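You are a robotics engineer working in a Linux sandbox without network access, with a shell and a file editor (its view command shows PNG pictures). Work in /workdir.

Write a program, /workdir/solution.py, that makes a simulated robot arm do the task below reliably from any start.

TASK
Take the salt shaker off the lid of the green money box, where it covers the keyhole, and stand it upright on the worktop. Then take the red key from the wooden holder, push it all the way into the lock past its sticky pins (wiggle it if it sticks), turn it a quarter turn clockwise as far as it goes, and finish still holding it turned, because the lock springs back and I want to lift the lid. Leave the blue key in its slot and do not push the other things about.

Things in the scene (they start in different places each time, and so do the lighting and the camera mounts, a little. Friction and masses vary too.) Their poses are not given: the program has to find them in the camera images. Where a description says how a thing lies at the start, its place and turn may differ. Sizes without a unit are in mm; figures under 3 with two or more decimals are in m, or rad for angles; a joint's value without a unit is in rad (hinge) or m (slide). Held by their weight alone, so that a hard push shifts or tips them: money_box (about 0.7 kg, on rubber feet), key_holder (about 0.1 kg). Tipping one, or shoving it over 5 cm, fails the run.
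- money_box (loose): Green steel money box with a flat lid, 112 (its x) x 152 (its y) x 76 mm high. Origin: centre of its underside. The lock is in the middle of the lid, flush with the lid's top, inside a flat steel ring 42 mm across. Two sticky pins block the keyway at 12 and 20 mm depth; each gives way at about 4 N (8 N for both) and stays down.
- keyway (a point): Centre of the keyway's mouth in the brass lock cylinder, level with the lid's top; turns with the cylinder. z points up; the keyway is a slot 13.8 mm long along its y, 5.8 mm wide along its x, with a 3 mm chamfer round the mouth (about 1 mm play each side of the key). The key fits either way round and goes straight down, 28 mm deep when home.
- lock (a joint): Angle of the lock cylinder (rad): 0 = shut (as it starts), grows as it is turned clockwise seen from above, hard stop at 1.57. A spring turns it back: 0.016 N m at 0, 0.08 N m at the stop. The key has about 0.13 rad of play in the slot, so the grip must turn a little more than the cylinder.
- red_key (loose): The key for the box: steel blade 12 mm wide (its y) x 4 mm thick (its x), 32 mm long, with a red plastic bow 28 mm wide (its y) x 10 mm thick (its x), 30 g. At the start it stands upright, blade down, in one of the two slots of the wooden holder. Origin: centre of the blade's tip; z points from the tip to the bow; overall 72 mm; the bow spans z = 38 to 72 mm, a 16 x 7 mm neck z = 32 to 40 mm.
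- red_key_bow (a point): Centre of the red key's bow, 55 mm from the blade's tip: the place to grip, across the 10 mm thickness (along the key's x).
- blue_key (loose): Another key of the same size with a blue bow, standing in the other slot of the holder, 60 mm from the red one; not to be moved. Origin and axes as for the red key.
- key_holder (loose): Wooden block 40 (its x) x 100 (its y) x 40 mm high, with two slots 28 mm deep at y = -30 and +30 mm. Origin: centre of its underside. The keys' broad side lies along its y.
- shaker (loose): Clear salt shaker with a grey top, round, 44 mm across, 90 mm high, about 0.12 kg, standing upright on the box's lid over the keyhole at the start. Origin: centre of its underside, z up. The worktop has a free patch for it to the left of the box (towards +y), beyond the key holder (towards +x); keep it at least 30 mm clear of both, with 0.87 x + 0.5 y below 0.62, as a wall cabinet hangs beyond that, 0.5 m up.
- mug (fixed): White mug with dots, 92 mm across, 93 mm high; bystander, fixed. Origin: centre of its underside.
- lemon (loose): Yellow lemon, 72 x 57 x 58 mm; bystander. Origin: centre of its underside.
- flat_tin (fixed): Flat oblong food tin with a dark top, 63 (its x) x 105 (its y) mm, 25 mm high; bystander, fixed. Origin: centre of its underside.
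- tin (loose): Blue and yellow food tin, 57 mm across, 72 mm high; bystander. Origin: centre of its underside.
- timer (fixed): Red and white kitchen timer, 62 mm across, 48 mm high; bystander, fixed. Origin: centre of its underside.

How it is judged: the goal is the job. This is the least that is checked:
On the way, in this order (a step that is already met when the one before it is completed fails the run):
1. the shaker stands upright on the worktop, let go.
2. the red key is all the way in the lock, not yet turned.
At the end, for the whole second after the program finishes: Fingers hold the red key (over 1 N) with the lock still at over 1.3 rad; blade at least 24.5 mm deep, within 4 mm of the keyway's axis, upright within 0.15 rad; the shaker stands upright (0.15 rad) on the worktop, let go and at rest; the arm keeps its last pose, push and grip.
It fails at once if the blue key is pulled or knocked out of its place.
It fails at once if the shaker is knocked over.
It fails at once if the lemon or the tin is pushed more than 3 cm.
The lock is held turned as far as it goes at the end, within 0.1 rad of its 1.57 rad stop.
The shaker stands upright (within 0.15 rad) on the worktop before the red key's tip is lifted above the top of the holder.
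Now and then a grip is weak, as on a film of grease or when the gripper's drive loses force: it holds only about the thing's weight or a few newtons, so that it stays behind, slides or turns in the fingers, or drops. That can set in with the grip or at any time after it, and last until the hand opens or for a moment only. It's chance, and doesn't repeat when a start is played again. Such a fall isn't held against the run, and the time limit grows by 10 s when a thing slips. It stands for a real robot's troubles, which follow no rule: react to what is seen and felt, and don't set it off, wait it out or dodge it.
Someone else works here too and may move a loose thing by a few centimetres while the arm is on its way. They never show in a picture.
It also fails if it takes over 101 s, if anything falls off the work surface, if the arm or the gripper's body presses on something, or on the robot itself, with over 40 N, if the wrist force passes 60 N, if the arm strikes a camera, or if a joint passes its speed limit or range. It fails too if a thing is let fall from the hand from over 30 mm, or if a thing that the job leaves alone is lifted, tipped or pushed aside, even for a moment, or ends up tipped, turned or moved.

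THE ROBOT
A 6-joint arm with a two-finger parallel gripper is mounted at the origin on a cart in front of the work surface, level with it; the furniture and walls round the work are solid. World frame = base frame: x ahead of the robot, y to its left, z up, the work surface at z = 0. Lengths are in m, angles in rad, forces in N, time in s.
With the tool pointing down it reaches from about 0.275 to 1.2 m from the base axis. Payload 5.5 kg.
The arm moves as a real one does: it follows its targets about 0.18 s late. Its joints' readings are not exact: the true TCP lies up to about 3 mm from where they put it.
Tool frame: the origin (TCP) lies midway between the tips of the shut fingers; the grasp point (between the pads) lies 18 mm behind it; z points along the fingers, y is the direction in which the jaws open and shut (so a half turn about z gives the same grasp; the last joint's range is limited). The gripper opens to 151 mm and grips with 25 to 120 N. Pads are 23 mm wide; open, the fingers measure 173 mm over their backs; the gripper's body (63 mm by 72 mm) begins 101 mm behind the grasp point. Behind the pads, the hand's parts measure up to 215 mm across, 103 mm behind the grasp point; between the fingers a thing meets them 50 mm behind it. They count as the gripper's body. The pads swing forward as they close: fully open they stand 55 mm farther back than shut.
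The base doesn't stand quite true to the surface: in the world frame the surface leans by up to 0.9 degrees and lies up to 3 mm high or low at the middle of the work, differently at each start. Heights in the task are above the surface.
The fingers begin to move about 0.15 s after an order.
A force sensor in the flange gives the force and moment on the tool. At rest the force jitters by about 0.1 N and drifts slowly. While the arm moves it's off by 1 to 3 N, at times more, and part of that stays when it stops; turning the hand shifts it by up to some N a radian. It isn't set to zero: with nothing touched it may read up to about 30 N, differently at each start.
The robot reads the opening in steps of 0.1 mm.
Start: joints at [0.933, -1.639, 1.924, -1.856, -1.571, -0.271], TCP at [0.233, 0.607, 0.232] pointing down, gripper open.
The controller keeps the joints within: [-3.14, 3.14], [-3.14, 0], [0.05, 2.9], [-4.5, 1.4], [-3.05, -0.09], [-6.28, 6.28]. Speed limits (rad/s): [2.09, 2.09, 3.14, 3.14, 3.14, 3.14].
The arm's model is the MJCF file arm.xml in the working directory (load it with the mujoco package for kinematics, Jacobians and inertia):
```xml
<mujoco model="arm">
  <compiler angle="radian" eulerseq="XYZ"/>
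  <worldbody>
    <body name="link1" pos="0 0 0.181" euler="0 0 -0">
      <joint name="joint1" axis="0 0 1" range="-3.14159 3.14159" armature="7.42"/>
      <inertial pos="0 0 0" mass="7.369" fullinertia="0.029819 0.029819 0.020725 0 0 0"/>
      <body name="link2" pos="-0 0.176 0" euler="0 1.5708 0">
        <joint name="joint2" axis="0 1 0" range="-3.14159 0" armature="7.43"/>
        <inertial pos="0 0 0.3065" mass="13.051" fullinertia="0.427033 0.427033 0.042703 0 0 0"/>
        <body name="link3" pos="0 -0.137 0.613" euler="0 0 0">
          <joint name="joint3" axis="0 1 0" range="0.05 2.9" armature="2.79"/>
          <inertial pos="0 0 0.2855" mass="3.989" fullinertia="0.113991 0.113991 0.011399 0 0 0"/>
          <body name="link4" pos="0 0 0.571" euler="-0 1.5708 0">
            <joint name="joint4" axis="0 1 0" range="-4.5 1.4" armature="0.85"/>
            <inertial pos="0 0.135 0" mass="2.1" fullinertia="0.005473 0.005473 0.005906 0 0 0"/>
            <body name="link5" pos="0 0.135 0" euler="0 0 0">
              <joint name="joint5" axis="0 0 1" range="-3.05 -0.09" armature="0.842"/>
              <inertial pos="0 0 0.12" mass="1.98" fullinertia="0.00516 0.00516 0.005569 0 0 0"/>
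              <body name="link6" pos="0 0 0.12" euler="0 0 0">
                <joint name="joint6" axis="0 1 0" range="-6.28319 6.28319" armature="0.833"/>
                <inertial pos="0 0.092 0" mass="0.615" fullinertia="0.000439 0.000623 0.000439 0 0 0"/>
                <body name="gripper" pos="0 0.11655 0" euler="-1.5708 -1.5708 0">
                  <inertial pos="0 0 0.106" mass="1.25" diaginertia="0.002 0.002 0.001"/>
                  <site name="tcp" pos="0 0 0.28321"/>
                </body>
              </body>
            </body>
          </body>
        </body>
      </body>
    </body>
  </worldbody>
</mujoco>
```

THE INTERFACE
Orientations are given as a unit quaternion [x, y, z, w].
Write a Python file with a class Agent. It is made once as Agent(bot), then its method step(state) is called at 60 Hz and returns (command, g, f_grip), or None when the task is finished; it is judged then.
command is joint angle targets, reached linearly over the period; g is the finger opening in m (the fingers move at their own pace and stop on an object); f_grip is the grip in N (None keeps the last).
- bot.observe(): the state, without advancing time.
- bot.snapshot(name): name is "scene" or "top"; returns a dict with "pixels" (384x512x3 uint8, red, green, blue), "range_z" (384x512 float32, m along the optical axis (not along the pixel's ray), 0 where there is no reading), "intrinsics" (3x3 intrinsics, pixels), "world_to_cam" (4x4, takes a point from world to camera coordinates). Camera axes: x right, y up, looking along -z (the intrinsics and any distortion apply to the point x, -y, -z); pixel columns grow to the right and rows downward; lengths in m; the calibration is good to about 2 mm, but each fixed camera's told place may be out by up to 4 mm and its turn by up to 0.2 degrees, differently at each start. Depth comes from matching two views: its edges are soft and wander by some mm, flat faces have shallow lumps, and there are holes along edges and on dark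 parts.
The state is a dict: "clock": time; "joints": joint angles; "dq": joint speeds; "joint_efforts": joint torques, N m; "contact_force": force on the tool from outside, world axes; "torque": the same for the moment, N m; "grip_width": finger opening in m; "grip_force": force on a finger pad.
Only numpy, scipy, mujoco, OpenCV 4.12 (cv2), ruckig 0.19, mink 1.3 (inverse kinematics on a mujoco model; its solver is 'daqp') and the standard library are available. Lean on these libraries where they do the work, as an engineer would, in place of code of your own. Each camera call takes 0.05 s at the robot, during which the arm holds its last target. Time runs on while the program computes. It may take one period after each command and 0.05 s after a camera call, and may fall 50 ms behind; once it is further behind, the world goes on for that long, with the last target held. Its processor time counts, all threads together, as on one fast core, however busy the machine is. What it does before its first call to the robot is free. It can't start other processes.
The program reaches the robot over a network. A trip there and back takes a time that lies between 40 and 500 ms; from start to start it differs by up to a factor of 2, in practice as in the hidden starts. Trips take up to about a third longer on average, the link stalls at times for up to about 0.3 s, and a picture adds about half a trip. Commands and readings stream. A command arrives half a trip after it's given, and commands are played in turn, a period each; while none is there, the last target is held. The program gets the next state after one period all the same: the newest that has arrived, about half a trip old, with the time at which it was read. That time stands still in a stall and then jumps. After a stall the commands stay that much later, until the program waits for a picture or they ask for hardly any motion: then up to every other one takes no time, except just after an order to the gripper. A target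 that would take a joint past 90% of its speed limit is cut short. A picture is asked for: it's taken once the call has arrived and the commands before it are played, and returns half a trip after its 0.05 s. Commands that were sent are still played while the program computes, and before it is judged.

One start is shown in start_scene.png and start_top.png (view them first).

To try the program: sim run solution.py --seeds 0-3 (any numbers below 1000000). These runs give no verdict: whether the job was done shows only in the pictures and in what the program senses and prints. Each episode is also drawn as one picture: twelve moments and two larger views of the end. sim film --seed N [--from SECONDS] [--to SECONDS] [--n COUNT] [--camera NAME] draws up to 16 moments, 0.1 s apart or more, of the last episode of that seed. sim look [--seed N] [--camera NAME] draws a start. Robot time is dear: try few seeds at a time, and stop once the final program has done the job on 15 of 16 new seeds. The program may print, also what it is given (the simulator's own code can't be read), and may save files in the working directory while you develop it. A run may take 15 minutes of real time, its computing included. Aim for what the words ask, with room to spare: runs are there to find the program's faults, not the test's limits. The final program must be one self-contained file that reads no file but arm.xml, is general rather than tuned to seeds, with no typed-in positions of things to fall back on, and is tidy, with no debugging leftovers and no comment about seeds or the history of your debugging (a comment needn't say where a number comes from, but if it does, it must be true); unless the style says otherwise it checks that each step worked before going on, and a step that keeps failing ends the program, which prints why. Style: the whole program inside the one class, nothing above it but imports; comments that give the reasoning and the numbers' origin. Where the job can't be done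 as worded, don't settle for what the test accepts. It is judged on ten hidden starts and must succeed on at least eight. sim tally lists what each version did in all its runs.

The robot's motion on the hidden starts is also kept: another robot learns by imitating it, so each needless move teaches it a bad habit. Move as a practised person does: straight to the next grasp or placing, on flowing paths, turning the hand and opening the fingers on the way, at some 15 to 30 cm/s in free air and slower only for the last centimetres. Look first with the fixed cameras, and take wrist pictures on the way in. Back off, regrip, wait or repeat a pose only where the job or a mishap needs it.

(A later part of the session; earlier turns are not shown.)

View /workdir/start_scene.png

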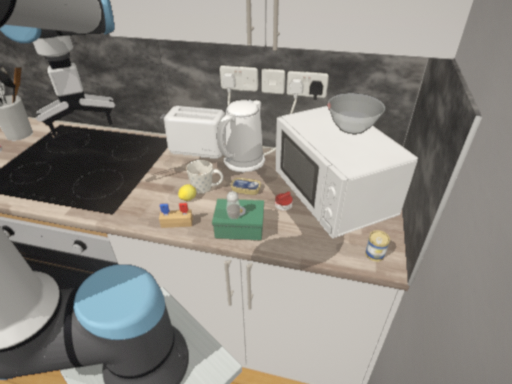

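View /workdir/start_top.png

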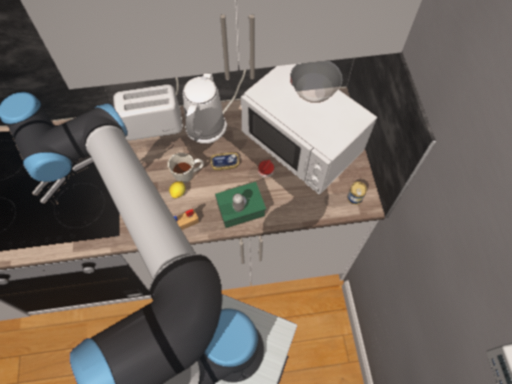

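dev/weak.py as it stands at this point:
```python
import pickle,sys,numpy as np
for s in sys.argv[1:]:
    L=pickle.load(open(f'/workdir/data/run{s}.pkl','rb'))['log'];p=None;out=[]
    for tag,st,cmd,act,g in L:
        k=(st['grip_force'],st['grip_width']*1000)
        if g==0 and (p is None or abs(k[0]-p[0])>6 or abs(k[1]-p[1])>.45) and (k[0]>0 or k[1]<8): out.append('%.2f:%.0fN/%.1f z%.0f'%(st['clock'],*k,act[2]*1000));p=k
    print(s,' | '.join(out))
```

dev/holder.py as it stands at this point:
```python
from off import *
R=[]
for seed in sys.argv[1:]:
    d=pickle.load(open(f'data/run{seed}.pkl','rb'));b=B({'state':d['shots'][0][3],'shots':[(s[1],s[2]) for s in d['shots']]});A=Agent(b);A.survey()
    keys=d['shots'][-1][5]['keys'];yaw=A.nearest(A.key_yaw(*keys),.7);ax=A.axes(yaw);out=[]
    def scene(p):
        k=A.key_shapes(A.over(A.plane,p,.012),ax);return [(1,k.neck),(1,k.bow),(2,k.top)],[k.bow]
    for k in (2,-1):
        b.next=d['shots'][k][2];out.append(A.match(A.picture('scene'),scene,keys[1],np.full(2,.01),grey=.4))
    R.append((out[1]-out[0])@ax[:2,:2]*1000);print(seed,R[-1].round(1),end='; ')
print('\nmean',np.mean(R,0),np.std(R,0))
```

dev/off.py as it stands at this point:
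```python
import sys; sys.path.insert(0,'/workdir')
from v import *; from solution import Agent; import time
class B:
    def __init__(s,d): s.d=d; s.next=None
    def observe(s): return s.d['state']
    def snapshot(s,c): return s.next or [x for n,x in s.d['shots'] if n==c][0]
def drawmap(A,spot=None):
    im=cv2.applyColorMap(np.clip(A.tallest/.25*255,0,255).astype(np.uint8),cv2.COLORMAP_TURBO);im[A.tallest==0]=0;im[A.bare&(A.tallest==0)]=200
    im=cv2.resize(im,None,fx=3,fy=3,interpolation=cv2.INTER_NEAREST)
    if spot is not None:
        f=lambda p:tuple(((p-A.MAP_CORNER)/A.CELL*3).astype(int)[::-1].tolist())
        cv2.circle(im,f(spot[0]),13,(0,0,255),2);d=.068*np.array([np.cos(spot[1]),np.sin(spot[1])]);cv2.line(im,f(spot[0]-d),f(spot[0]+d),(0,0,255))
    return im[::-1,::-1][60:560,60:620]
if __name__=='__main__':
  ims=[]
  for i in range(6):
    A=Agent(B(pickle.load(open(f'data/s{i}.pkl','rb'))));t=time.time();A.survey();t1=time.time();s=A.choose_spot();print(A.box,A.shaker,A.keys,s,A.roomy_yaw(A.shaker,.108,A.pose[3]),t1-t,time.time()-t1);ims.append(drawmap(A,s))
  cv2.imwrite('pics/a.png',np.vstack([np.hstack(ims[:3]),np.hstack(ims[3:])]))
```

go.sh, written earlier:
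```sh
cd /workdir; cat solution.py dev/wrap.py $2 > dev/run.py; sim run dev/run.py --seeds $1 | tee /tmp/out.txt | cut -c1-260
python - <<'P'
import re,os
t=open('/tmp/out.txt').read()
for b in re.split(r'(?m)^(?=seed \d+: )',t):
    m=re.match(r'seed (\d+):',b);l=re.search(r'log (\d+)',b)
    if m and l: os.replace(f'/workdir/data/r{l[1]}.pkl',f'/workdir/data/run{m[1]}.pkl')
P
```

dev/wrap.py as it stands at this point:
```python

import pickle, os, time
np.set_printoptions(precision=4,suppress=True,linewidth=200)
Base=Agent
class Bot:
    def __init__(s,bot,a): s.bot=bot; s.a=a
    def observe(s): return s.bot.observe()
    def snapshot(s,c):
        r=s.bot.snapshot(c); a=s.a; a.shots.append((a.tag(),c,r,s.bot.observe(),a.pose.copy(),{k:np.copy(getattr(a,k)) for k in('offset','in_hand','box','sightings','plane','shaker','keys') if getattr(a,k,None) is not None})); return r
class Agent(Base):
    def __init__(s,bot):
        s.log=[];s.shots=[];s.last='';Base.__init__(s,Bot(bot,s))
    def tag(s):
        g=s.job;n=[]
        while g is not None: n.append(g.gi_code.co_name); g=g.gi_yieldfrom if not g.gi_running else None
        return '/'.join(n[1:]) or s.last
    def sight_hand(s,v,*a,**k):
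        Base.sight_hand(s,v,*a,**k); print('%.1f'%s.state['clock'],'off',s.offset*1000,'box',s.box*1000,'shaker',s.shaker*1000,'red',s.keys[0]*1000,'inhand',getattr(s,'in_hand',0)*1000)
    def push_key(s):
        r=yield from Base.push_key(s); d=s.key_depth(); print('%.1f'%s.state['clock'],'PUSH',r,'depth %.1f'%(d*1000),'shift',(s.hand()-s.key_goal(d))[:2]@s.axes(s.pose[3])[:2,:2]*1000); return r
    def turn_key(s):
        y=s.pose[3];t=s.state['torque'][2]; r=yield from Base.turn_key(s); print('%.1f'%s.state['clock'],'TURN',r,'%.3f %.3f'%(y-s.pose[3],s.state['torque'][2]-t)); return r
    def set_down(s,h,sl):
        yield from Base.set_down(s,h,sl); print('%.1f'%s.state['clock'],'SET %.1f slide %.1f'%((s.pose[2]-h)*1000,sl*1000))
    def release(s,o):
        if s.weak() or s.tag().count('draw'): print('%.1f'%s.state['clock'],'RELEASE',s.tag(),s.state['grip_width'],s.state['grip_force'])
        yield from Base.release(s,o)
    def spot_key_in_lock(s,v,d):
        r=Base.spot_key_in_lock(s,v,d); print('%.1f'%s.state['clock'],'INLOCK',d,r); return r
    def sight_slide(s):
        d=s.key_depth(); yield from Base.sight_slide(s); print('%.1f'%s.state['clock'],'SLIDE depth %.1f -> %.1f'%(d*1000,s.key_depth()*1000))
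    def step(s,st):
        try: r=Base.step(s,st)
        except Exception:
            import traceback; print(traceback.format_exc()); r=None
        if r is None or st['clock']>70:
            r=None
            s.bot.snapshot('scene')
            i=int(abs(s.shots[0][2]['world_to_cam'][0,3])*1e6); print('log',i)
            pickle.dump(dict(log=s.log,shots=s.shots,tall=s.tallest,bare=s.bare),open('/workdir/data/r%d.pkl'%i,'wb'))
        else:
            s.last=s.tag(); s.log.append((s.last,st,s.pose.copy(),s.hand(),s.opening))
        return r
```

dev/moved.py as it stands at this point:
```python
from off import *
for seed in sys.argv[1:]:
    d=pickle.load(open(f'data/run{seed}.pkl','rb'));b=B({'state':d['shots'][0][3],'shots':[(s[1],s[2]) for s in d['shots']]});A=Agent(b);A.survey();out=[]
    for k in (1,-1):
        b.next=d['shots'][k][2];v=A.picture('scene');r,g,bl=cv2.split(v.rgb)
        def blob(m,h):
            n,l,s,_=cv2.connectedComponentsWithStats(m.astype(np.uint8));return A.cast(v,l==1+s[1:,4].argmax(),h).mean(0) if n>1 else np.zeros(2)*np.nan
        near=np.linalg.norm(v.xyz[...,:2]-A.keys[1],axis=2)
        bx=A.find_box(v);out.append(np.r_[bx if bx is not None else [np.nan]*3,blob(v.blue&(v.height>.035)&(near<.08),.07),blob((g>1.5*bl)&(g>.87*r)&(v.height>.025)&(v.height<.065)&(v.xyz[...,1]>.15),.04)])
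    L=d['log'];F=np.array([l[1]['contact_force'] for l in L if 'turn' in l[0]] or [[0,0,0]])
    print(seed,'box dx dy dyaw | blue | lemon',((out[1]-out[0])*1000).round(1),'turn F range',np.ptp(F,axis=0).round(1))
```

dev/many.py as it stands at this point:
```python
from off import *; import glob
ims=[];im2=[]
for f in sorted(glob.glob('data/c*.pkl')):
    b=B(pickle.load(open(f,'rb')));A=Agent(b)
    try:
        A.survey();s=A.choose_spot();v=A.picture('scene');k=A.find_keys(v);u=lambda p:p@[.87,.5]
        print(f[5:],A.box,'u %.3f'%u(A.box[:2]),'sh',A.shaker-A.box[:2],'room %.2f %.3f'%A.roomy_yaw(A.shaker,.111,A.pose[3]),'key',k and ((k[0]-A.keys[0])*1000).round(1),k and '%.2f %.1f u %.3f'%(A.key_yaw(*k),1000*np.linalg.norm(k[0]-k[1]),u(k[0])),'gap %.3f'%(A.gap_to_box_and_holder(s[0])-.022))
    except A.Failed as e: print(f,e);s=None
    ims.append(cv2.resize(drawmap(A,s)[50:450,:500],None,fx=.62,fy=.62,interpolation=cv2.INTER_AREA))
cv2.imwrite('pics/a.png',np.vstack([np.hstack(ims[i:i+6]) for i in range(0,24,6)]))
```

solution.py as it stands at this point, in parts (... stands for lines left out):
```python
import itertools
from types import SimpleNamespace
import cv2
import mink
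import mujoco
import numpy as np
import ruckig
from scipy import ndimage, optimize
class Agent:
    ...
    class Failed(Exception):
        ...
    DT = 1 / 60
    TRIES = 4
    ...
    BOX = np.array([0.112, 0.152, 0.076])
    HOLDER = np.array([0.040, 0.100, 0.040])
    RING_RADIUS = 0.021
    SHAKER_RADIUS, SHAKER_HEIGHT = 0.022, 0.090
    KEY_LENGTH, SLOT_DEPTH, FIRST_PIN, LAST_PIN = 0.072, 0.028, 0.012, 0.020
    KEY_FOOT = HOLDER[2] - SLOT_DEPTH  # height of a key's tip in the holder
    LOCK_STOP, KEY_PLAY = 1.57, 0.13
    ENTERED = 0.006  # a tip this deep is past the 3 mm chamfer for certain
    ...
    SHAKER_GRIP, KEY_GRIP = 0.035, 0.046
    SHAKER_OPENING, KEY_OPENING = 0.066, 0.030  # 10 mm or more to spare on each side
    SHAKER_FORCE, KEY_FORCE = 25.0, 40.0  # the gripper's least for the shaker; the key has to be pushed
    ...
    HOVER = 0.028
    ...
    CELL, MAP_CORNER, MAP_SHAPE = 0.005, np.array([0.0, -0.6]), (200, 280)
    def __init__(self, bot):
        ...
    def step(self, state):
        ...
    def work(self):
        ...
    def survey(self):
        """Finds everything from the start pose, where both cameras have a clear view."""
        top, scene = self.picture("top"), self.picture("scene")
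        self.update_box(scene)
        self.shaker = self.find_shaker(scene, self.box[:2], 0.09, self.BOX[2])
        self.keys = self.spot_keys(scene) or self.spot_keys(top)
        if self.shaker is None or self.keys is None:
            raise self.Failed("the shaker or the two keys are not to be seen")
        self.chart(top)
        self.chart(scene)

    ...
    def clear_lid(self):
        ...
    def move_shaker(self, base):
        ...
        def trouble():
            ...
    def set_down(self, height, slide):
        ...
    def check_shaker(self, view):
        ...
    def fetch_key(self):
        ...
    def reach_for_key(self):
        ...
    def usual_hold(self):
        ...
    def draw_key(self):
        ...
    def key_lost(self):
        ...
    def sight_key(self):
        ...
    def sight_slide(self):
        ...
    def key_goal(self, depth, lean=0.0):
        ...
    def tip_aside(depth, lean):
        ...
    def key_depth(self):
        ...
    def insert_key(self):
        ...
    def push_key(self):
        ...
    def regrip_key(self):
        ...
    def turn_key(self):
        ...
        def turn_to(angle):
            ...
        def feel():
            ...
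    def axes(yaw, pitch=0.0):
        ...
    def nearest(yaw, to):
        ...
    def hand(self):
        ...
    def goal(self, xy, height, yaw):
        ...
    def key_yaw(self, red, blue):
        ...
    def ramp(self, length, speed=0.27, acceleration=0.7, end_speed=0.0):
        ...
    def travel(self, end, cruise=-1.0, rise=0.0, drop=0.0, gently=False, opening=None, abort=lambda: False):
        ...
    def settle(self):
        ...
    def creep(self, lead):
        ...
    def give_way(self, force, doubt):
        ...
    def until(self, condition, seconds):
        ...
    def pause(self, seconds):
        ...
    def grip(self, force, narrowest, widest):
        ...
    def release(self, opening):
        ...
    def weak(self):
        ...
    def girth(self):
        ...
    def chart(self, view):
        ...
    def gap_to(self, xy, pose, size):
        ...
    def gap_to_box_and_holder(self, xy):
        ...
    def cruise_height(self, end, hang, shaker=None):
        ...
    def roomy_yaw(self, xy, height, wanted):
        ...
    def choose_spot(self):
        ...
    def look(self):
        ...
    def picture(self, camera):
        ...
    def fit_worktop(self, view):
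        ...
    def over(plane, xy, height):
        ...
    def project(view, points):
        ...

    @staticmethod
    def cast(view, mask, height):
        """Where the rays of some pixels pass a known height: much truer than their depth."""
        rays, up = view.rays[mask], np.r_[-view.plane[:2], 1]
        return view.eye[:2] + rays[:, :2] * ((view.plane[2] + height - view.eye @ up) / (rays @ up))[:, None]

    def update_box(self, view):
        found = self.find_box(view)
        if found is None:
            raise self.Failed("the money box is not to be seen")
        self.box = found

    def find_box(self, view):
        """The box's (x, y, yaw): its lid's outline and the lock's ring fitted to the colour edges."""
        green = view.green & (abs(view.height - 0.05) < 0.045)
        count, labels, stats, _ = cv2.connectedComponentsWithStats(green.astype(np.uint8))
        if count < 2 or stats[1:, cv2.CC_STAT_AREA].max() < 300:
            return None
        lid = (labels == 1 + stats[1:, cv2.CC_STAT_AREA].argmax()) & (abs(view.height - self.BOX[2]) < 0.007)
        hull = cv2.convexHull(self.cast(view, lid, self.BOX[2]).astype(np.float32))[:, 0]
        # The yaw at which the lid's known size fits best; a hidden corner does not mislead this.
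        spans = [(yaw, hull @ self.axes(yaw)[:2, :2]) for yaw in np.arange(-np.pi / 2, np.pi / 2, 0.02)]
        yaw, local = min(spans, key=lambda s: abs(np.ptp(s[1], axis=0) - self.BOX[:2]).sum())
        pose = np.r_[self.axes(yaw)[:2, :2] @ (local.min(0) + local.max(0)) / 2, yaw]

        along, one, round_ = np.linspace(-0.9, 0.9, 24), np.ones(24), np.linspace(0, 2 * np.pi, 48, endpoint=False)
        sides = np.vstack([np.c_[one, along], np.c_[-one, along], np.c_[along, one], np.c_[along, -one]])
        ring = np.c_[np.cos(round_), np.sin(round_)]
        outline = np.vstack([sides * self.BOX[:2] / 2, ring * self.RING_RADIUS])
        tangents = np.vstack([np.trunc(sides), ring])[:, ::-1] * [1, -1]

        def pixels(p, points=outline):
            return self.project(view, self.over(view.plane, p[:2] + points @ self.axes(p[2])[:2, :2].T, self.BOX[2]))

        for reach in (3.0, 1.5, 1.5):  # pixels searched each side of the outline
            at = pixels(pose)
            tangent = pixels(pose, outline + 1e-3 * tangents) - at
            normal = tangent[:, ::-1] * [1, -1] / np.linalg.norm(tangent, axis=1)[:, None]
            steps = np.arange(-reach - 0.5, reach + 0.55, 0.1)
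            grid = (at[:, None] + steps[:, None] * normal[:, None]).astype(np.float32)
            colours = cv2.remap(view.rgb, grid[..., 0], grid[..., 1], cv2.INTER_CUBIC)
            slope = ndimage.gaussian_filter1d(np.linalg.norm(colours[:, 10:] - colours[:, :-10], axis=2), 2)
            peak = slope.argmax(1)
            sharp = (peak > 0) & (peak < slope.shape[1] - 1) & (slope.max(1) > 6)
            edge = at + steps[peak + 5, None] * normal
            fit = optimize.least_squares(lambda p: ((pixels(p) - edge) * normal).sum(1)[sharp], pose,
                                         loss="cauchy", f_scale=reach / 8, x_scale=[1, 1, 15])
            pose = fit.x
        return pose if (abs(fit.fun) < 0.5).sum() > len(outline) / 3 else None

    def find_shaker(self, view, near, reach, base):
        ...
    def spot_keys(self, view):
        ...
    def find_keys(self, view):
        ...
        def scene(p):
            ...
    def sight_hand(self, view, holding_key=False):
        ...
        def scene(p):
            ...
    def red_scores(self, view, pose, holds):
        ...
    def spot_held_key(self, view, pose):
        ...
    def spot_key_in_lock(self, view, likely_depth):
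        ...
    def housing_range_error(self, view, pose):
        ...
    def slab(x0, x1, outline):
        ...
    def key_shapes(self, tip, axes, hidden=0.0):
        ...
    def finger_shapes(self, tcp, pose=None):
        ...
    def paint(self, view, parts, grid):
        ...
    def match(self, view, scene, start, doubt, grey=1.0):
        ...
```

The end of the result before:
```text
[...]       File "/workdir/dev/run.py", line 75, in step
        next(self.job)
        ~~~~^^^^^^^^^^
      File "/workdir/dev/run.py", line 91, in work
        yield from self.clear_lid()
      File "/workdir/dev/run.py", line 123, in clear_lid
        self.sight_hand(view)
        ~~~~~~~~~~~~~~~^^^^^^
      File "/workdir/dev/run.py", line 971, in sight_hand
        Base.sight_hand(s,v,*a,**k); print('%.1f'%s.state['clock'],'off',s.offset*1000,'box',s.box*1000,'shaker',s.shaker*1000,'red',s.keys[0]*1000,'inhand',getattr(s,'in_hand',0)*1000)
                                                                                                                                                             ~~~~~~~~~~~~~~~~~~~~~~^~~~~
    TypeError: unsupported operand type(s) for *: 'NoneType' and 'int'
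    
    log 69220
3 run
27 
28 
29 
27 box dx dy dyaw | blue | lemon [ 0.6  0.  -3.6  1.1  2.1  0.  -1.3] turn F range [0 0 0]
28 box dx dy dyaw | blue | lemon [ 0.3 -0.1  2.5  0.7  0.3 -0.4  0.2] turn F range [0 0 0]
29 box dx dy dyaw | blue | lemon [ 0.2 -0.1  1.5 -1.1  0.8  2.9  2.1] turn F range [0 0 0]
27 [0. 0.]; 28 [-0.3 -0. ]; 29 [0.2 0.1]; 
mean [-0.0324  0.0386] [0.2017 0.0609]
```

```bash
cd /workdir; sed -i "s/getattr(s,'in_hand',0)\*1000/0 if s.in_hand is None else s.in_hand*1000/" dev/wrap.py; bash dev/go.sh 27-29 dev/force.py | grep -v drawn; python dev/weak.py 27 28 29| sed -E 's/[0-9.]+:[01]N[^|]*\| //g'; python dev/moved.py 27 28 29; python dev/holder.py 27 28 29
```

```text
seed 27: ran (41.54 s, 0.21 s of it while the program computed)
  peaks (forces smoothed over 0.04 s; joint_speed as a share of its limit): {'wrist_N': 31.53, 'joint_speed': 0.38}
  printed:
    MOVE [-0.01   -0.0283]
    3.3 off [-2.6809  4.4995  1.3302] box [545.5262 218.5943 390.4449] shaker [520.3684 188.8149] red [390.4712 300.9763] inhand 0
    8.7 SET -5.8 slide 0.0
    8.7 RELEASE clear_lid/move_shaker/set_down/set_down 0.041412 3.612651666662714
    The shaker slipped: looking for it again.
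    10.4 off [-2.4106  3.5242 -0.6414] box [545.8959 218.535  387.7824] shaker [530.5492 217.1598] red [390.8666 300.6768] inhand 0
    14.6 SET 2.7 slide 2.8
    17.3 off [-1.33    2.9386 -1.7493] box [545.5277 218.3538 392.6902] shaker [442.5 147.5] red [380.625  270.1487] inhand 0
    18.5 off [-1.1174  4.0717 -0.4017] box [545.248  218.7191 394.1573] shaker [442.485 145.265] red [387.67   294.9781] inhand 0
    The grip on the key is weak: gripping it again in the holder.
    20.8 RELEASE fetch_key/fetch_key/draw_key/draw_key/travel 0.008058 39.605095982551575
    24.3 off [-2.2071  5.2833 -0.5133] box [545.4786 218.6188 397.0718] shaker [442.4559 145.3289] red [391.084  300.1177] inhand [ -2.2692 -43.6977   0.    ]
    29.7 PUSH True depth 26.1 shift [ 0.0859 -0.1203]
    32.5 TURN False 0.000 0.002
    The grip on the key is weak or askew: gripping it again in the lock.
    33.9 INLOCK 0.025662170833112306 (np.float64(0.027000000000000003), np.float64(0.020000000000000018))
    35.9 PUSH True depth 27.1 shift [ 0.6123 -0.1749]
    39.9 TURN True 1.876 0.282
    Done: the key is 27 mm deep and held against the lock's stop, turned 1.87 rad.
    log 81970
seed 28: ran (35.23 s, 0.12 s of it while the program computed)
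  peaks (forces smoothed over 0.04 s; joint_speed as a share of its limit): {'wrist_N': 24.14, 'joint_speed': 0.38}
  printed:
    MOVE [0.0202 0.0222]
    3.7 off [-5.3014  3.3409  1.8392] box [543.3139  85.4938 214.2013] shaker [569.4621  86.7371] red [409.4597 263.788 ] inhand 0
    9.5 SET -1.0 slide 0.4
    11.6 off [-4.8609  2.3803  2.1385] box [543.4692  85.5563 212.9801] shaker [492.5 332.5] red [431.8096 287.3396] inhand 0
    12.7 off [-5.3552  2.5628  2.1767] box [543.2095  85.4835 212.801 ] shaker [492.622  332.5102] red [409.7204 264.2288] inhand 0
    The grip on the key is weak: gripping it again in the holder.
    15.0 RELEASE fetch_key/fetch_key/draw_key/draw_key/travel 0.007956 39.66137945652008
    18.7 off [-5.6669  3.8908  1.7659] box [543.2278  85.5423 216.4964] shaker [493.9588 331.8081] red [409.6324 264.4371] inhand [ -1.5758 -46.6385   0.    ]
    24.2 PUSH True depth 28.4 shift [0.8838 0.4701]
    27.0 TURN False 0.000 0.004
    The grip on the key is weak or askew: gripping it again in the lock.
    28.2 INLOCK 0.027971640601012454 (np.float64(0.026000000000000002), np.float64(0.020000000000000018))
    29.8 PUSH True depth 25.8 shift [ 0.4524 -0.1847]
    33.6 TURN True 1.854 0.014
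    Done: the key is 26 mm deep and held against the lock's stop, turned 1.85 rad.
    log 52333
seed 29: ran (11.69 s)
  peaks (forces smoothed over 0.04 s; joint_speed as a share of its limit): {'wrist_N': 14.01, 'joint_speed': 0.28}
  printed:
    MOVE [-0.0266  0.0138]
    3.1 off [3.3348 0.8751 0.9656] box [510.2834 238.1403 582.2076] shaker [493.7294 245.9716] red [395.0664 189.9741] inhand 0
    7.6 SET 1.6 slide 2.0
    10.1 off [ 4.924  -0.8431  1.6222] box [510.3329 238.0493 585.9207] shaker [442.5 122.5] red [365.4674 201.3415] inhand 0
    Giving up: the money box is not to be seen
    log 69220
3 run
27 4.84:22N/38.7 z110 | 5.12:9N/39.5 z110 | 5.15:5N/40.1 z110 | 5.49:3N/39.6 z113 | 5.55:4N/39.1 z114 | 6.11:4N/39.6 z112 | 6.61:4N/40.1 z111 | 7.15:4N/40.6 z109 | 7.78:4N/41.1 z107 | 11.87:16N/38.6 z112 | 11.88:25N/37.7 z112 | 12.40:25N/37.2 z114 | 19.82:36N/8.3 z58 | 22.09:36N/8.3 z58 | 29.50:42N/8.1 z94 | 34.74:2N/10.0 z96 | 34.75:20N/8.9 z96 | 34.77:40N/8.0 z96
28 5.32:2N/39.7 z112 | 5.34:25N/37.6 z113 | 13.98:15N/9.2 z59 | 14.00:40N/8.0 z59 | 16.25:35N/8.3 z59 | 23.83:41N/8.0 z96 | 29.07:37N/8.0 z98
29 4.58:6N/39.8 z109 | 4.59:25N/38.2 z110 | 5.08:25N/37.6 z111
27 box dx dy dyaw | blue | lemon [ nan  nan  nan -1.1 -1.6  0.9 -0.1] turn F range [ 9.7  4.4 19.1]
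28 box dx dy dyaw | blue | lemon [ 0.2  0.1 -8.1  1.4  3.1  0.   0. ] turn F range [ 7.4  5.  20.4]
29 box dx dy dyaw | blue | lemon [-0.2  0.4  1.5 -0.3 -0.5  3.1  0.6] turn F range [0 0 0]
27 [-0.3  0.9]; 28 [-0.9 -0.3]; 29 [-1.7 -1.3]; 
mean [-0.95   -0.2203] [0.548  0.8999]
```

```bash
cd /workdir; python - <<'E'
import pickle,cv2,numpy as np
o=[]
for s,ks in ((29,(1,2,3)),(27,(3,5,-1))):
  d=pickle.load(open(f'/workdir/data/run{s}.pkl','rb'))
  o.append(np.hstack([cv2.resize(d['shots'][k][2]['pixels'][150:250,170:290,::-1],None,fx=5,fy=5,interpolation=cv2.INTER_CUBIC) for k in ks]))
cv2.imwrite('/workdir/pics/a.png',np.vstack(o))
E
cat > dev/boxes.py <<'E'
from off import *; import glob
import solution
ls=solution.optimize.least_squares;last=[None]
def spy(*a,**k): last[0]=ls(*a,**k);return last[0]
solution.optimize.least_squares=spy
for seed in range(30):
    try: d=pickle.load(open(f'data/run{seed}.pkl','rb'))
    except: continue
    b=B({'state':d['shots'][0][3],'shots':[(s[1],s[2]) for s in d['shots']]});A=Agent(b);A.survey();out=[];b0=A.box.copy()
    if len(sys.argv)>1: A.box=A.box+[.025,-.02,.1]
    for s in d['shots'][2:][:3]+d['shots'][-1:]:
        b.next=s[2];bx=A.find_box(A.picture('scene'));out.append('%3d:%s'%((abs(last[0].fun)<.5).sum(),'NONE' if bx is None else '%.1f'%(1000*np.linalg.norm(bx[:2]-b0[:2]))))
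    print(seed,*out)
E
python dev/boxes.py
```

View /workdir/pics/a.png

```text
0  74:0.4 127:0.2  99:0.3  96:0.4
1  83:0.3  95:0.3  84:0.5 100:0.2
2  86:0.1  91:0.6  91:0.9 104:0.7
3  80:0.7  99:0.4  90:0.3  96:0.8
4 103:0.2 112:0.6 100:0.4 105:1.2
5 100:0.3 110:0.3 110:0.6  95:0.3
6 104:0.1 118:0.0 110:0.2 114:0.1
7  97:0.3 122:0.3  95:0.2  83:0.4
8 113:0.2 126:0.1 131:0.5 114:7.3
9 123:0.4 128:0.2 126:0.1 117:0.1
10  83:0.7 136:0.1 112:0.2  97:1.9
11  91:0.2 113:1.1 111:1.1 105:3.4
12 106:0.4 120:0.2 122:0.3 109:1.7
13 111:0.4 131:0.4 102:0.2 100:2.0
14 100:0.3 135:0.1 112:0.5  97:0.4
15 111:0.2 125:0.3 125:0.4 109:3.1
16 109:0.5 126:0.5 126:0.8 108:8.1
17 111:0.2 123:0.2 101:0.2 102:0.2
18  77:0.4  76:0.6  87:0.2  86:0.4
19  72:1.6 110:0.0  97:0.2  90:0.4
20  93:0.2 101:0.9 100:0.8  91:0.9
21 115:0.1 126:0.4 115:0.2 110:0.2
22 105:0.2 134:0.3 124:0.3 108:0.3
23 117:0.2 119:0.2 134:0.4 119:0.2
24  99:0.3 110:0.5 110:1.1  88:0.6
25  98:0.1 130:0.6 117:0.4 113:0.4
26 114:0.3 132:0.9 127:0.5 103:1.1
27 102:0.4  93:0.2 120:0.3  30:NONE
28 100:0.2 125:0.1 122:0.1 110:0.3
29  96:0.1  26:NONE  94:0.5  94:0.5
```

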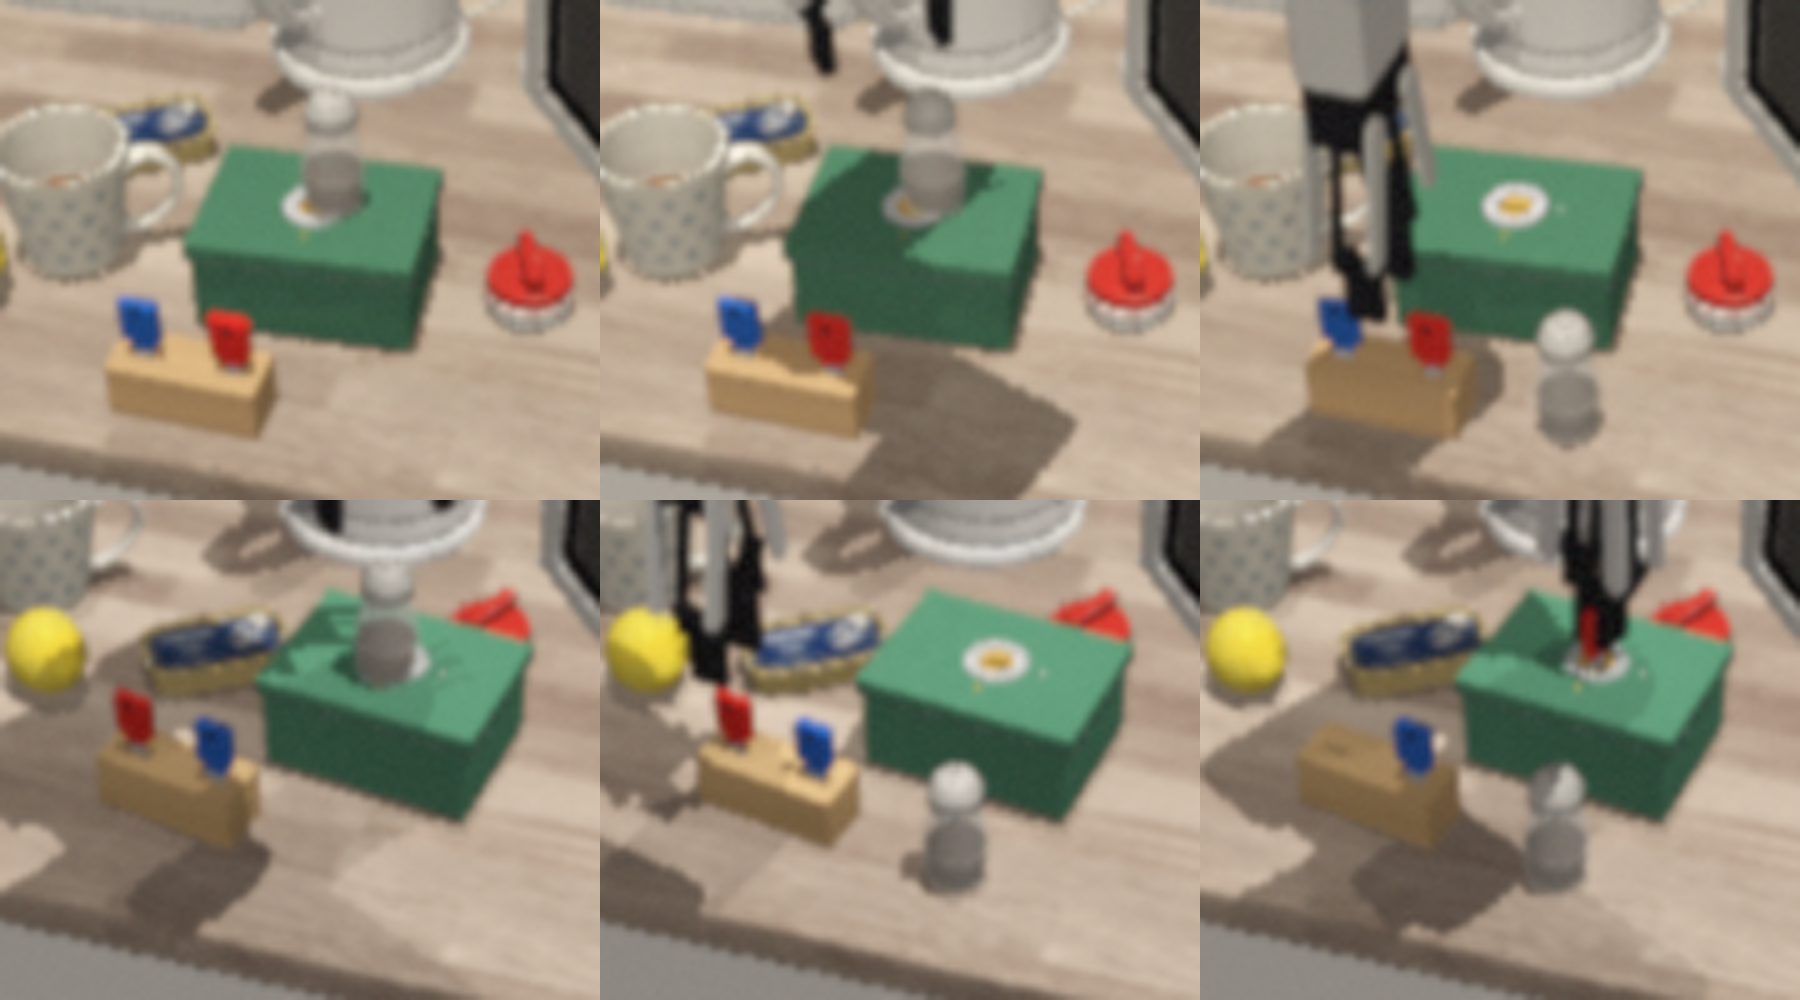

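```bash
cd /workdir; python - <<'E'
s=open('solution.py').read()
i=s.index("    def update_box(");j=s.index("        along, one, round_ =")
s=s[:i]+'''    def update_box(self, view):
        """Finds the box afresh. If it is too much hidden for that, the place last seen stands."""
        fits = [self.fit_lid(view, start) for start in (self.spot_box(view), self.box) if start is not None]
        pose, share = max(fits, key=lambda fit: fit[1], default=(None, 0.0))
        if share > 0.4:  # sound fits have had half of the outline or more, failed ones a fifth
            self.box = pose

    def spot_box(self, view):
        """The box's rough (x, y, yaw), from the largest patch of green at the lid's height; or None."""
        lid = cv2.medianBlur((view.green & (abs(view.height - self.BOX[2]) < 0.008)).astype(np.uint8), 3)
        count, labels, stats, _ = cv2.connectedComponentsWithStats(lid)
        if count < 2 or stats[1:, cv2.CC_STAT_AREA].max() < 200:
            return None
        patch = labels == 1 + stats[1:, cv2.CC_STAT_AREA].argmax()
        hull = cv2.convexHull(self.cast(view, patch, self.BOX[2]).astype(np.float32))[:, 0]
        # The yaw at which the lid's known size fits best.
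        spans = [(yaw, hull @ self.axes(yaw)[:2, :2]) for yaw in np.arange(-np.pi / 2, np.pi / 2, 0.02)]
        yaw, local = min(spans, key=lambda span: abs(np.ptp(span[1], axis=0) - self.BOX[:2]).sum())
        return np.r_[self.axes(yaw)[:2, :2] @ (local.min(0) + local.max(0)) / 2, yaw]

    def fit_lid(self, view, pose):
        """Fits the lid's outline and the lock's ring to colour edges; also gives the share of them found."""
'''+s[j:]
a="        return pose if (abs(fit.fun) < 0.5).sum() > len(outline) / 3 else None"
assert a in s
s=s.replace(a,"        return pose, (abs(fit.fun) < 0.5).sum() / len(outline)")
a='''        self.update_box(scene)
'''
s=s.replace(a,a+'''        if self.box is None:
            raise self.Failed("the money box is not to be seen")
''')
s=s.replace("for reach in (3.0, 1.5, 1.5):","for reach in (4.0, 2.0, 1.5):")
open('solution.py','w').write(s)
E
cat > dev/boxes.py <<'E'
from off import *; import glob
for seed in range(30):
    d=pickle.load(open(f'data/run{seed}.pkl','rb'))
    b=B({'state':d['shots'][0][3],'shots':[(s[1],s[2]) for s in d['shots']]});A=Agent(b);A.survey();out=[];b0=A.box.copy()
    for s in d['shots'][1:][:4]+d['shots'][-1:]:
        b.next=s[2];v=A.picture('scene');t=time.time()
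        for st in (A.spot_box(v),b0):
            p,q=A.fit_lid(v,st);out.append('%.2f:%.1f'%(q,1000*np.linalg.norm(p[:2]-b0[:2])))
        out.append('|')
    print(seed,*out,'%.2f'%(time.time()-t))
E
python dev/boxes.py; sed -i 's/bx=A.find_box(v)/A.update_box(v);bx=A.box/' dev/moved.py dev/replay.py; python dev/many.py | cut -c1-60 | tail -24 | awk '{printf "%s %s %s %s; ",$2,$3,$4,$5}'
```

```text
0 0.76:0.0 0.76:0.1 | 0.51:0.4 0.53:0.4 | 0.89:0.2 0.90:0.2 | 0.69:0.3 0.69:0.3 | 0.67:0.4 0.67:0.4 | 0.06
1 0.63:0.0 0.62:0.1 | 0.58:0.3 0.58:0.3 | 0.65:0.3 0.66:0.3 | 0.57:0.3 0.57:0.3 | 0.70:0.2 0.69:0.2 | 0.06
2 0.73:0.0 0.74:0.1 | 0.60:0.1 0.60:0.1 | 0.63:0.6 0.63:0.6 | 0.62:0.9 0.62:1.0 | 0.71:0.7 0.69:0.7 | 0.04
3 0.76:0.0 0.74:0.0 | 0.55:0.7 0.56:0.7 | 0.69:0.2 0.69:0.3 | 0.62:0.2 0.63:0.3 | 0.65:0.9 0.67:0.9 | 0.03
4 0.66:0.0 0.65:0.1 | 0.70:0.3 0.70:0.3 | 0.72:0.3 0.72:0.4 | 0.72:0.2 0.69:0.2 | 0.73:1.4 0.72:1.4 | 0.03
5 0.67:0.0 0.67:0.1 | 0.70:0.3 0.70:0.3 | 0.76:0.3 0.78:0.3 | 0.76:0.6 0.78:0.6 | 0.65:0.3 0.67:0.3 | 0.04
6 0.78:0.0 0.76:0.0 | 0.74:0.1 0.72:0.1 | 0.83:0.1 0.83:0.1 | 0.74:0.2 0.75:0.2 | 0.79:0.1 0.78:0.1 | 0.03
7 0.72:0.0 0.75:0.0 | 0.68:0.3 0.67:0.2 | 0.83:0.3 0.83:0.3 | 0.67:0.2 0.66:0.2 | 0.56:0.4 0.56:0.5 | 0.04
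8 0.85:0.0 0.85:0.0 | 0.78:0.2 0.78:0.2 | 0.88:0.1 0.86:0.0 | 0.90:0.5 0.90:0.5 | 0.80:7.3 0.79:7.4 | 0.04
9 0.82:0.0 0.81:0.0 | 0.85:0.3 0.85:0.3 | 0.90:0.2 0.90:0.2 | 0.88:0.1 0.88:0.1 | 0.81:0.1 0.82:0.1 | 0.03
10 0.83:0.0 0.82:0.0 | 0.58:0.7 0.58:0.7 | 0.95:0.1 0.94:0.1 | 0.77:0.2 0.77:0.2 | 0.70:1.9 0.69:1.9 | 0.04
11 0.67:0.0 0.66:0.1 | 0.60:0.2 0.62:0.2 | 0.76:1.2 0.74:1.3 | 0.74:1.2 0.75:1.3 | 0.74:3.4 0.71:3.3 | 0.04
12 0.74:0.0 0.74:0.1 | 0.75:0.2 0.75:0.3 | 0.85:0.2 0.85:0.2 | 0.88:0.3 0.85:0.3 | 0.74:1.7 0.76:1.7 | 0.05
13 0.81:0.0 0.81:0.0 | 0.74:0.3 0.76:0.3 | 0.94:0.3 0.94:0.3 | 0.70:0.2 0.70:0.2 | 0.71:2.0 0.72:2.0 | 0.06
14 0.88:0.0 0.88:0.1 | 0.69:0.2 0.69:0.2 | 0.92:0.1 0.91:0.2 | 0.78:0.4 0.77:0.4 | 0.67:0.3 0.69:0.3 | 0.05
15 0.79:0.0 0.78:0.0 | 0.76:0.3 0.76:0.2 | 0.83:0.3 0.83:0.3 | 0.85:0.4 0.85:0.4 | 0.76:3.1 0.76:3.1 | 0.06
16 0.65:0.0 0.65:0.0 | 0.74:0.3 0.75:0.4 | 0.86:0.4 0.87:0.4 | 0.89:0.8 0.88:0.8 | 0.74:8.2 0.74:8.1 | 0.06
17 0.86:0.0 0.85:0.1 | 0.74:0.2 0.75:0.2 | 0.85:0.2 0.85:0.2 | 0.72:0.1 0.72:0.2 | 0.71:0.2 0.72:0.2 | 0.05
18 0.76:0.0 0.75:0.0 | 0.53:0.5 0.53:0.5 | 0.53:0.6 0.53:0.6 | 0.62:0.3 0.62:0.3 | 0.60:0.4 0.59:0.4 | 0.05
19 0.67:0.0 0.68:0.0 | 0.47:1.9 0.49:1.9 | 0.78:0.1 0.78:0.1 | 0.65:0.3 0.65:0.2 | 0.60:0.5 0.62:0.3 | 0.07
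[0.5443 0.1469 0.4948] u; [0.52 0.093 0.3235] u; [0.5282 0.0489 0.2137] u; [0.5106 0.0169 0.5342] u; [0.4903 0.1432 0.6708] u; [0.4438 0.1584 0.5425] u; [0.521 0.1861 0.4197] u; [0.5654 0.1317 0.2142] u; [0.5182 0.0233 0.5842] u; [0.5088 0.1757 0.3112] u; [0.4731 0.1462 0.6402] u; [0.469 0.1212 0.5525] u; [0.5044 0.0475 0.7089] u; [0.4804 0.1467 0.6988] u; [0.4454 0.1849 0.3995] u; [0.5388 0.0787 0.6223] u; [0.5036 0.0937 0.7194] u; [0.5135 0.1101 0.5711] u; [0.4938 0.0687 0.4056] u; [0.482 0.1631 0.3326] u; [0.5358 0.0654 0.4994] u; [0.5405 0.1184 0.4744] u; [0.511 0.0289 0.4187] u; [0.4489 0.1947 0.7694] u; 
Traceback (most recent call last):
  File "/workdir/dev/boxes.py", line 4, in <module>
    b=B({'state':d['shots'][0][3],'shots':[(s[1],s[2]) for s in d['shots']]});A=Agent(b);A.survey();out=[];b0=A.box.copy()
                                                                                         ~~~~~~~~^^
  File "/workdir/solution.py", line 108, in survey
    raise self.Failed("the money box is not to be seen")
solution.Agent.Failed: the money box is not to be seen
```

```bash
cd /workdir; python - <<'E'
s=open('solution.py').read()
i=s.index("    def spot_box(");j=s.index("    def fit_lid(")
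s=s[:i]+'''    def spot_box(self, view):
        """The box's rough (x, y, yaw): the outline of its size that holds the most green points; or None."""
        xy = view.xyz[view.green & (view.height > 0.02) & (view.height < self.BOX[2] + 0.01)][:, :2]
        if len(xy) < 300:
            return None
        middle, edges, tries = np.median(xy, axis=0), np.linspace(-0.15, 0.15, 151), []
        for yaw in np.arange(-np.pi / 2, np.pi / 2, 0.04):
            axes = self.axes(yaw)[:2, :2]
            local, centre = (xy - middle) @ axes, np.zeros(2)
            for k in (0, 1):  # the best place along each of its axes, in 2 mm bins smoothed by the depth's noise
                counts = ndimage.gaussian_filter1d(np.histogram(local[:, k], edges)[0].astype(float), 2)
                centre[k] = edges[ndimage.uniform_filter1d(counts, round(self.BOX[k] / 0.002)).argmax()]
            held = (abs(local - centre) < self.BOX[:2] / 2 + 0.002).all(1).sum()
            tries.append((held, np.r_[middle + axes @ centre, yaw]))
        return max(tries, key=lambda one: one[0])[1]

'''+s[j:]
open('/tmp/new.py','w').write(s)
E
cat > dev/rough.py <<'E'
from off import *; import glob,importlib.util
sp=importlib.util.spec_from_file_location('new','/tmp/new.py');N=importlib.util.module_from_spec(sp);sp.loader.exec_module(N)
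E=[[],[]];T=0
for f in sorted(glob.glob('data/run*.pkl')+glob.glob('data/c*.pkl')):
    d=pickle.load(open(f,'rb'));sh=[(s[1],s[2]) for s in d['shots']] if 'log' in d else d['shots'];b=B({'state':d.get('state') or d['shots'][0][3],'shots':sh});A=Agent(b);A2=N.Agent(b)
    for c,s in sh[1:5]:
        b.next=s;v=A.picture('scene');t=time.time();r2=A2.spot_box(v);T=time.time()-t;r=[A.spot_box(v),r2];fits=[A.fit_lid(v,x) for x in r];best=max(fits,key=lambda x:x[1])[0]
        for k in (0,1):
            e=r[k]-best;e[2]=A.nearest(e[2],0);E[k].append(np.r_[e*1000,fits[k][1]])
            if fits[k][1]<.45: print(f,k,E[k][-1])
for e in E: e=np.array(e);print(len(e),e.mean(0),e.std(0),abs(e).max(0),e[:,3].min())
print(T)
E
python dev/rough.py
```

```text
data/run1.pkl 1 [-7.9483 -6.018  85.2252  0.3681]
data/run20.pkl 0 [ -6.8586   0.1995 -95.74     0.3611]
data/run20.pkl 1 [  -6.2966    0.2695 -115.74      0.3542]
data/run20.pkl 0 [ -6.964    2.4464 -81.5295   0.3472]
data/run20.pkl 1 [  -6.4979    0.5106 -121.5295    0.3542]
144 [-3.8121 -3.291   2.1977  0.7416] [ 1.2339  1.1575 28.3984  0.1074] [  8.3512   6.7675 113.6533   0.9514] 0.3472222222222222
144 [-5.2048 -5.0281  6.7811  0.7401] [ 1.133   1.2609 39.2523  0.111 ] [  7.9483   9.1599 121.5295   0.9514] 0.3541666666666667
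0.03575587272644043
```

```bash
cd /workdir; python - <<'E'
s=open('solution.py').read()
def rep(a,b):
    global s
    assert s.count(a)==1,a
    s=s.replace(a,b)
rep('''        fits = [self.fit_lid(view, start) for start in (self.spot_box(view), self.box) if start is not None]
        pose, share = max(fits, key=lambda fit: fit[1], default=(None, 0.0))
        if share > 0.4:  # sound fits have had half of the outline or more, failed ones a fifth
            self.box = pose
''','''        rough = self.spot_box(view)  # its yaw can be 0.1 rad out
        starts = [] if rough is None else [rough + [0, 0, turn] for turn in (0.0, -0.1, 0.1)]
        best = 0.4  # sound fits find about half of the outline or more, wrong ones a third or less
        for start in starts if self.box is None else [self.box, *starts]:
            pose, share = self.fit_lid(view, start)
            if share > best:
                self.box, best = pose, share
            if best > 0.6:
                break
''')
rep('''        hull = cv2.convexHull(self.cast(view, patch, self.BOX[2]).astype(np.float32))[:, 0]
''','''        # The patch takes in the top 8 mm of the near sides, so it is centred on a level 4 mm down.
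        hull = cv2.convexHull(self.cast(view, patch, self.BOX[2] - 0.004).astype(np.float32))[:, 0]
''')
open('solution.py','w').write(s)
E
cat > dev/rough.py <<'E'
from off import *; import glob
E=[]
for f in sorted(glob.glob('data/run*.pkl')+glob.glob('data/c*.pkl')):
    d=pickle.load(open(f,'rb'));sh=[(s[1],s[2]) for s in d['shots']] if 'log' in d else d['shots'];b=B({'state':d.get('state') or d['shots'][0][3],'shots':sh});A=Agent(b);A.survey();b0=A.box
    for c,s in sh[1:5]+sh[-1:]:
        b.next=s;v=A.picture('scene')
        for st in (None,b0+[.02,-.02,.1],b0):
            A.box=st;A.update_box(v);e=np.ones(3) if A.box is None else A.box-b0;E.append(np.r_[e*1000,A.fit_lid(v,A.box)[1] if A.box is not None else 0])
            if np.linalg.norm(e[:2])>.002 or abs(e[2])>.025: print(f,st is None,E[-1])
e=np.array(E);print(len(e),e.mean(0),e.std(0),e[:,3].min())
E
python dev/rough.py
```

```text
data/run11.pkl True [-2.5279 -2.1399  4.7146  0.7222]
data/run11.pkl False [-2.5279 -2.1399  4.7146  0.7222]
data/run11.pkl False [-2.498  -2.1076  4.2263  0.7361]
data/run13.pkl True [ -1.9074  -0.8925 -12.6491   0.7083]
data/run13.pkl False [ -1.9074  -0.8925 -12.6491   0.7083]
data/run13.pkl False [ -1.8713  -0.8593 -14.7299   0.7222]
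data/run15.pkl True [ 2.7688 -1.5062 -8.4451  0.7639]
data/run15.pkl False [ 2.7688 -1.5062 -8.4451  0.7639]
data/run15.pkl False [ 2.7684 -1.5129 -7.169   0.7639]
data/run16.pkl True [  7.7914  -2.6684 -15.4164   0.7569]
data/run16.pkl False [  7.7914  -2.6684 -15.4164   0.7569]
data/run16.pkl False [  7.7986  -2.64   -14.7406   0.7292]
data/run8.pkl True [ -5.69    -4.6593 -58.6641   0.7917]
data/run8.pkl False [ -5.69    -4.6593 -58.6641   0.7917]
data/run8.pkl False [ -5.6957  -4.6486 -57.514    0.7917]
594 [ 0.0447 -0.0303 -0.9982  0.74  ] [0.7941 0.5207 6.2249 0.0923] 0.4930555555555556
```

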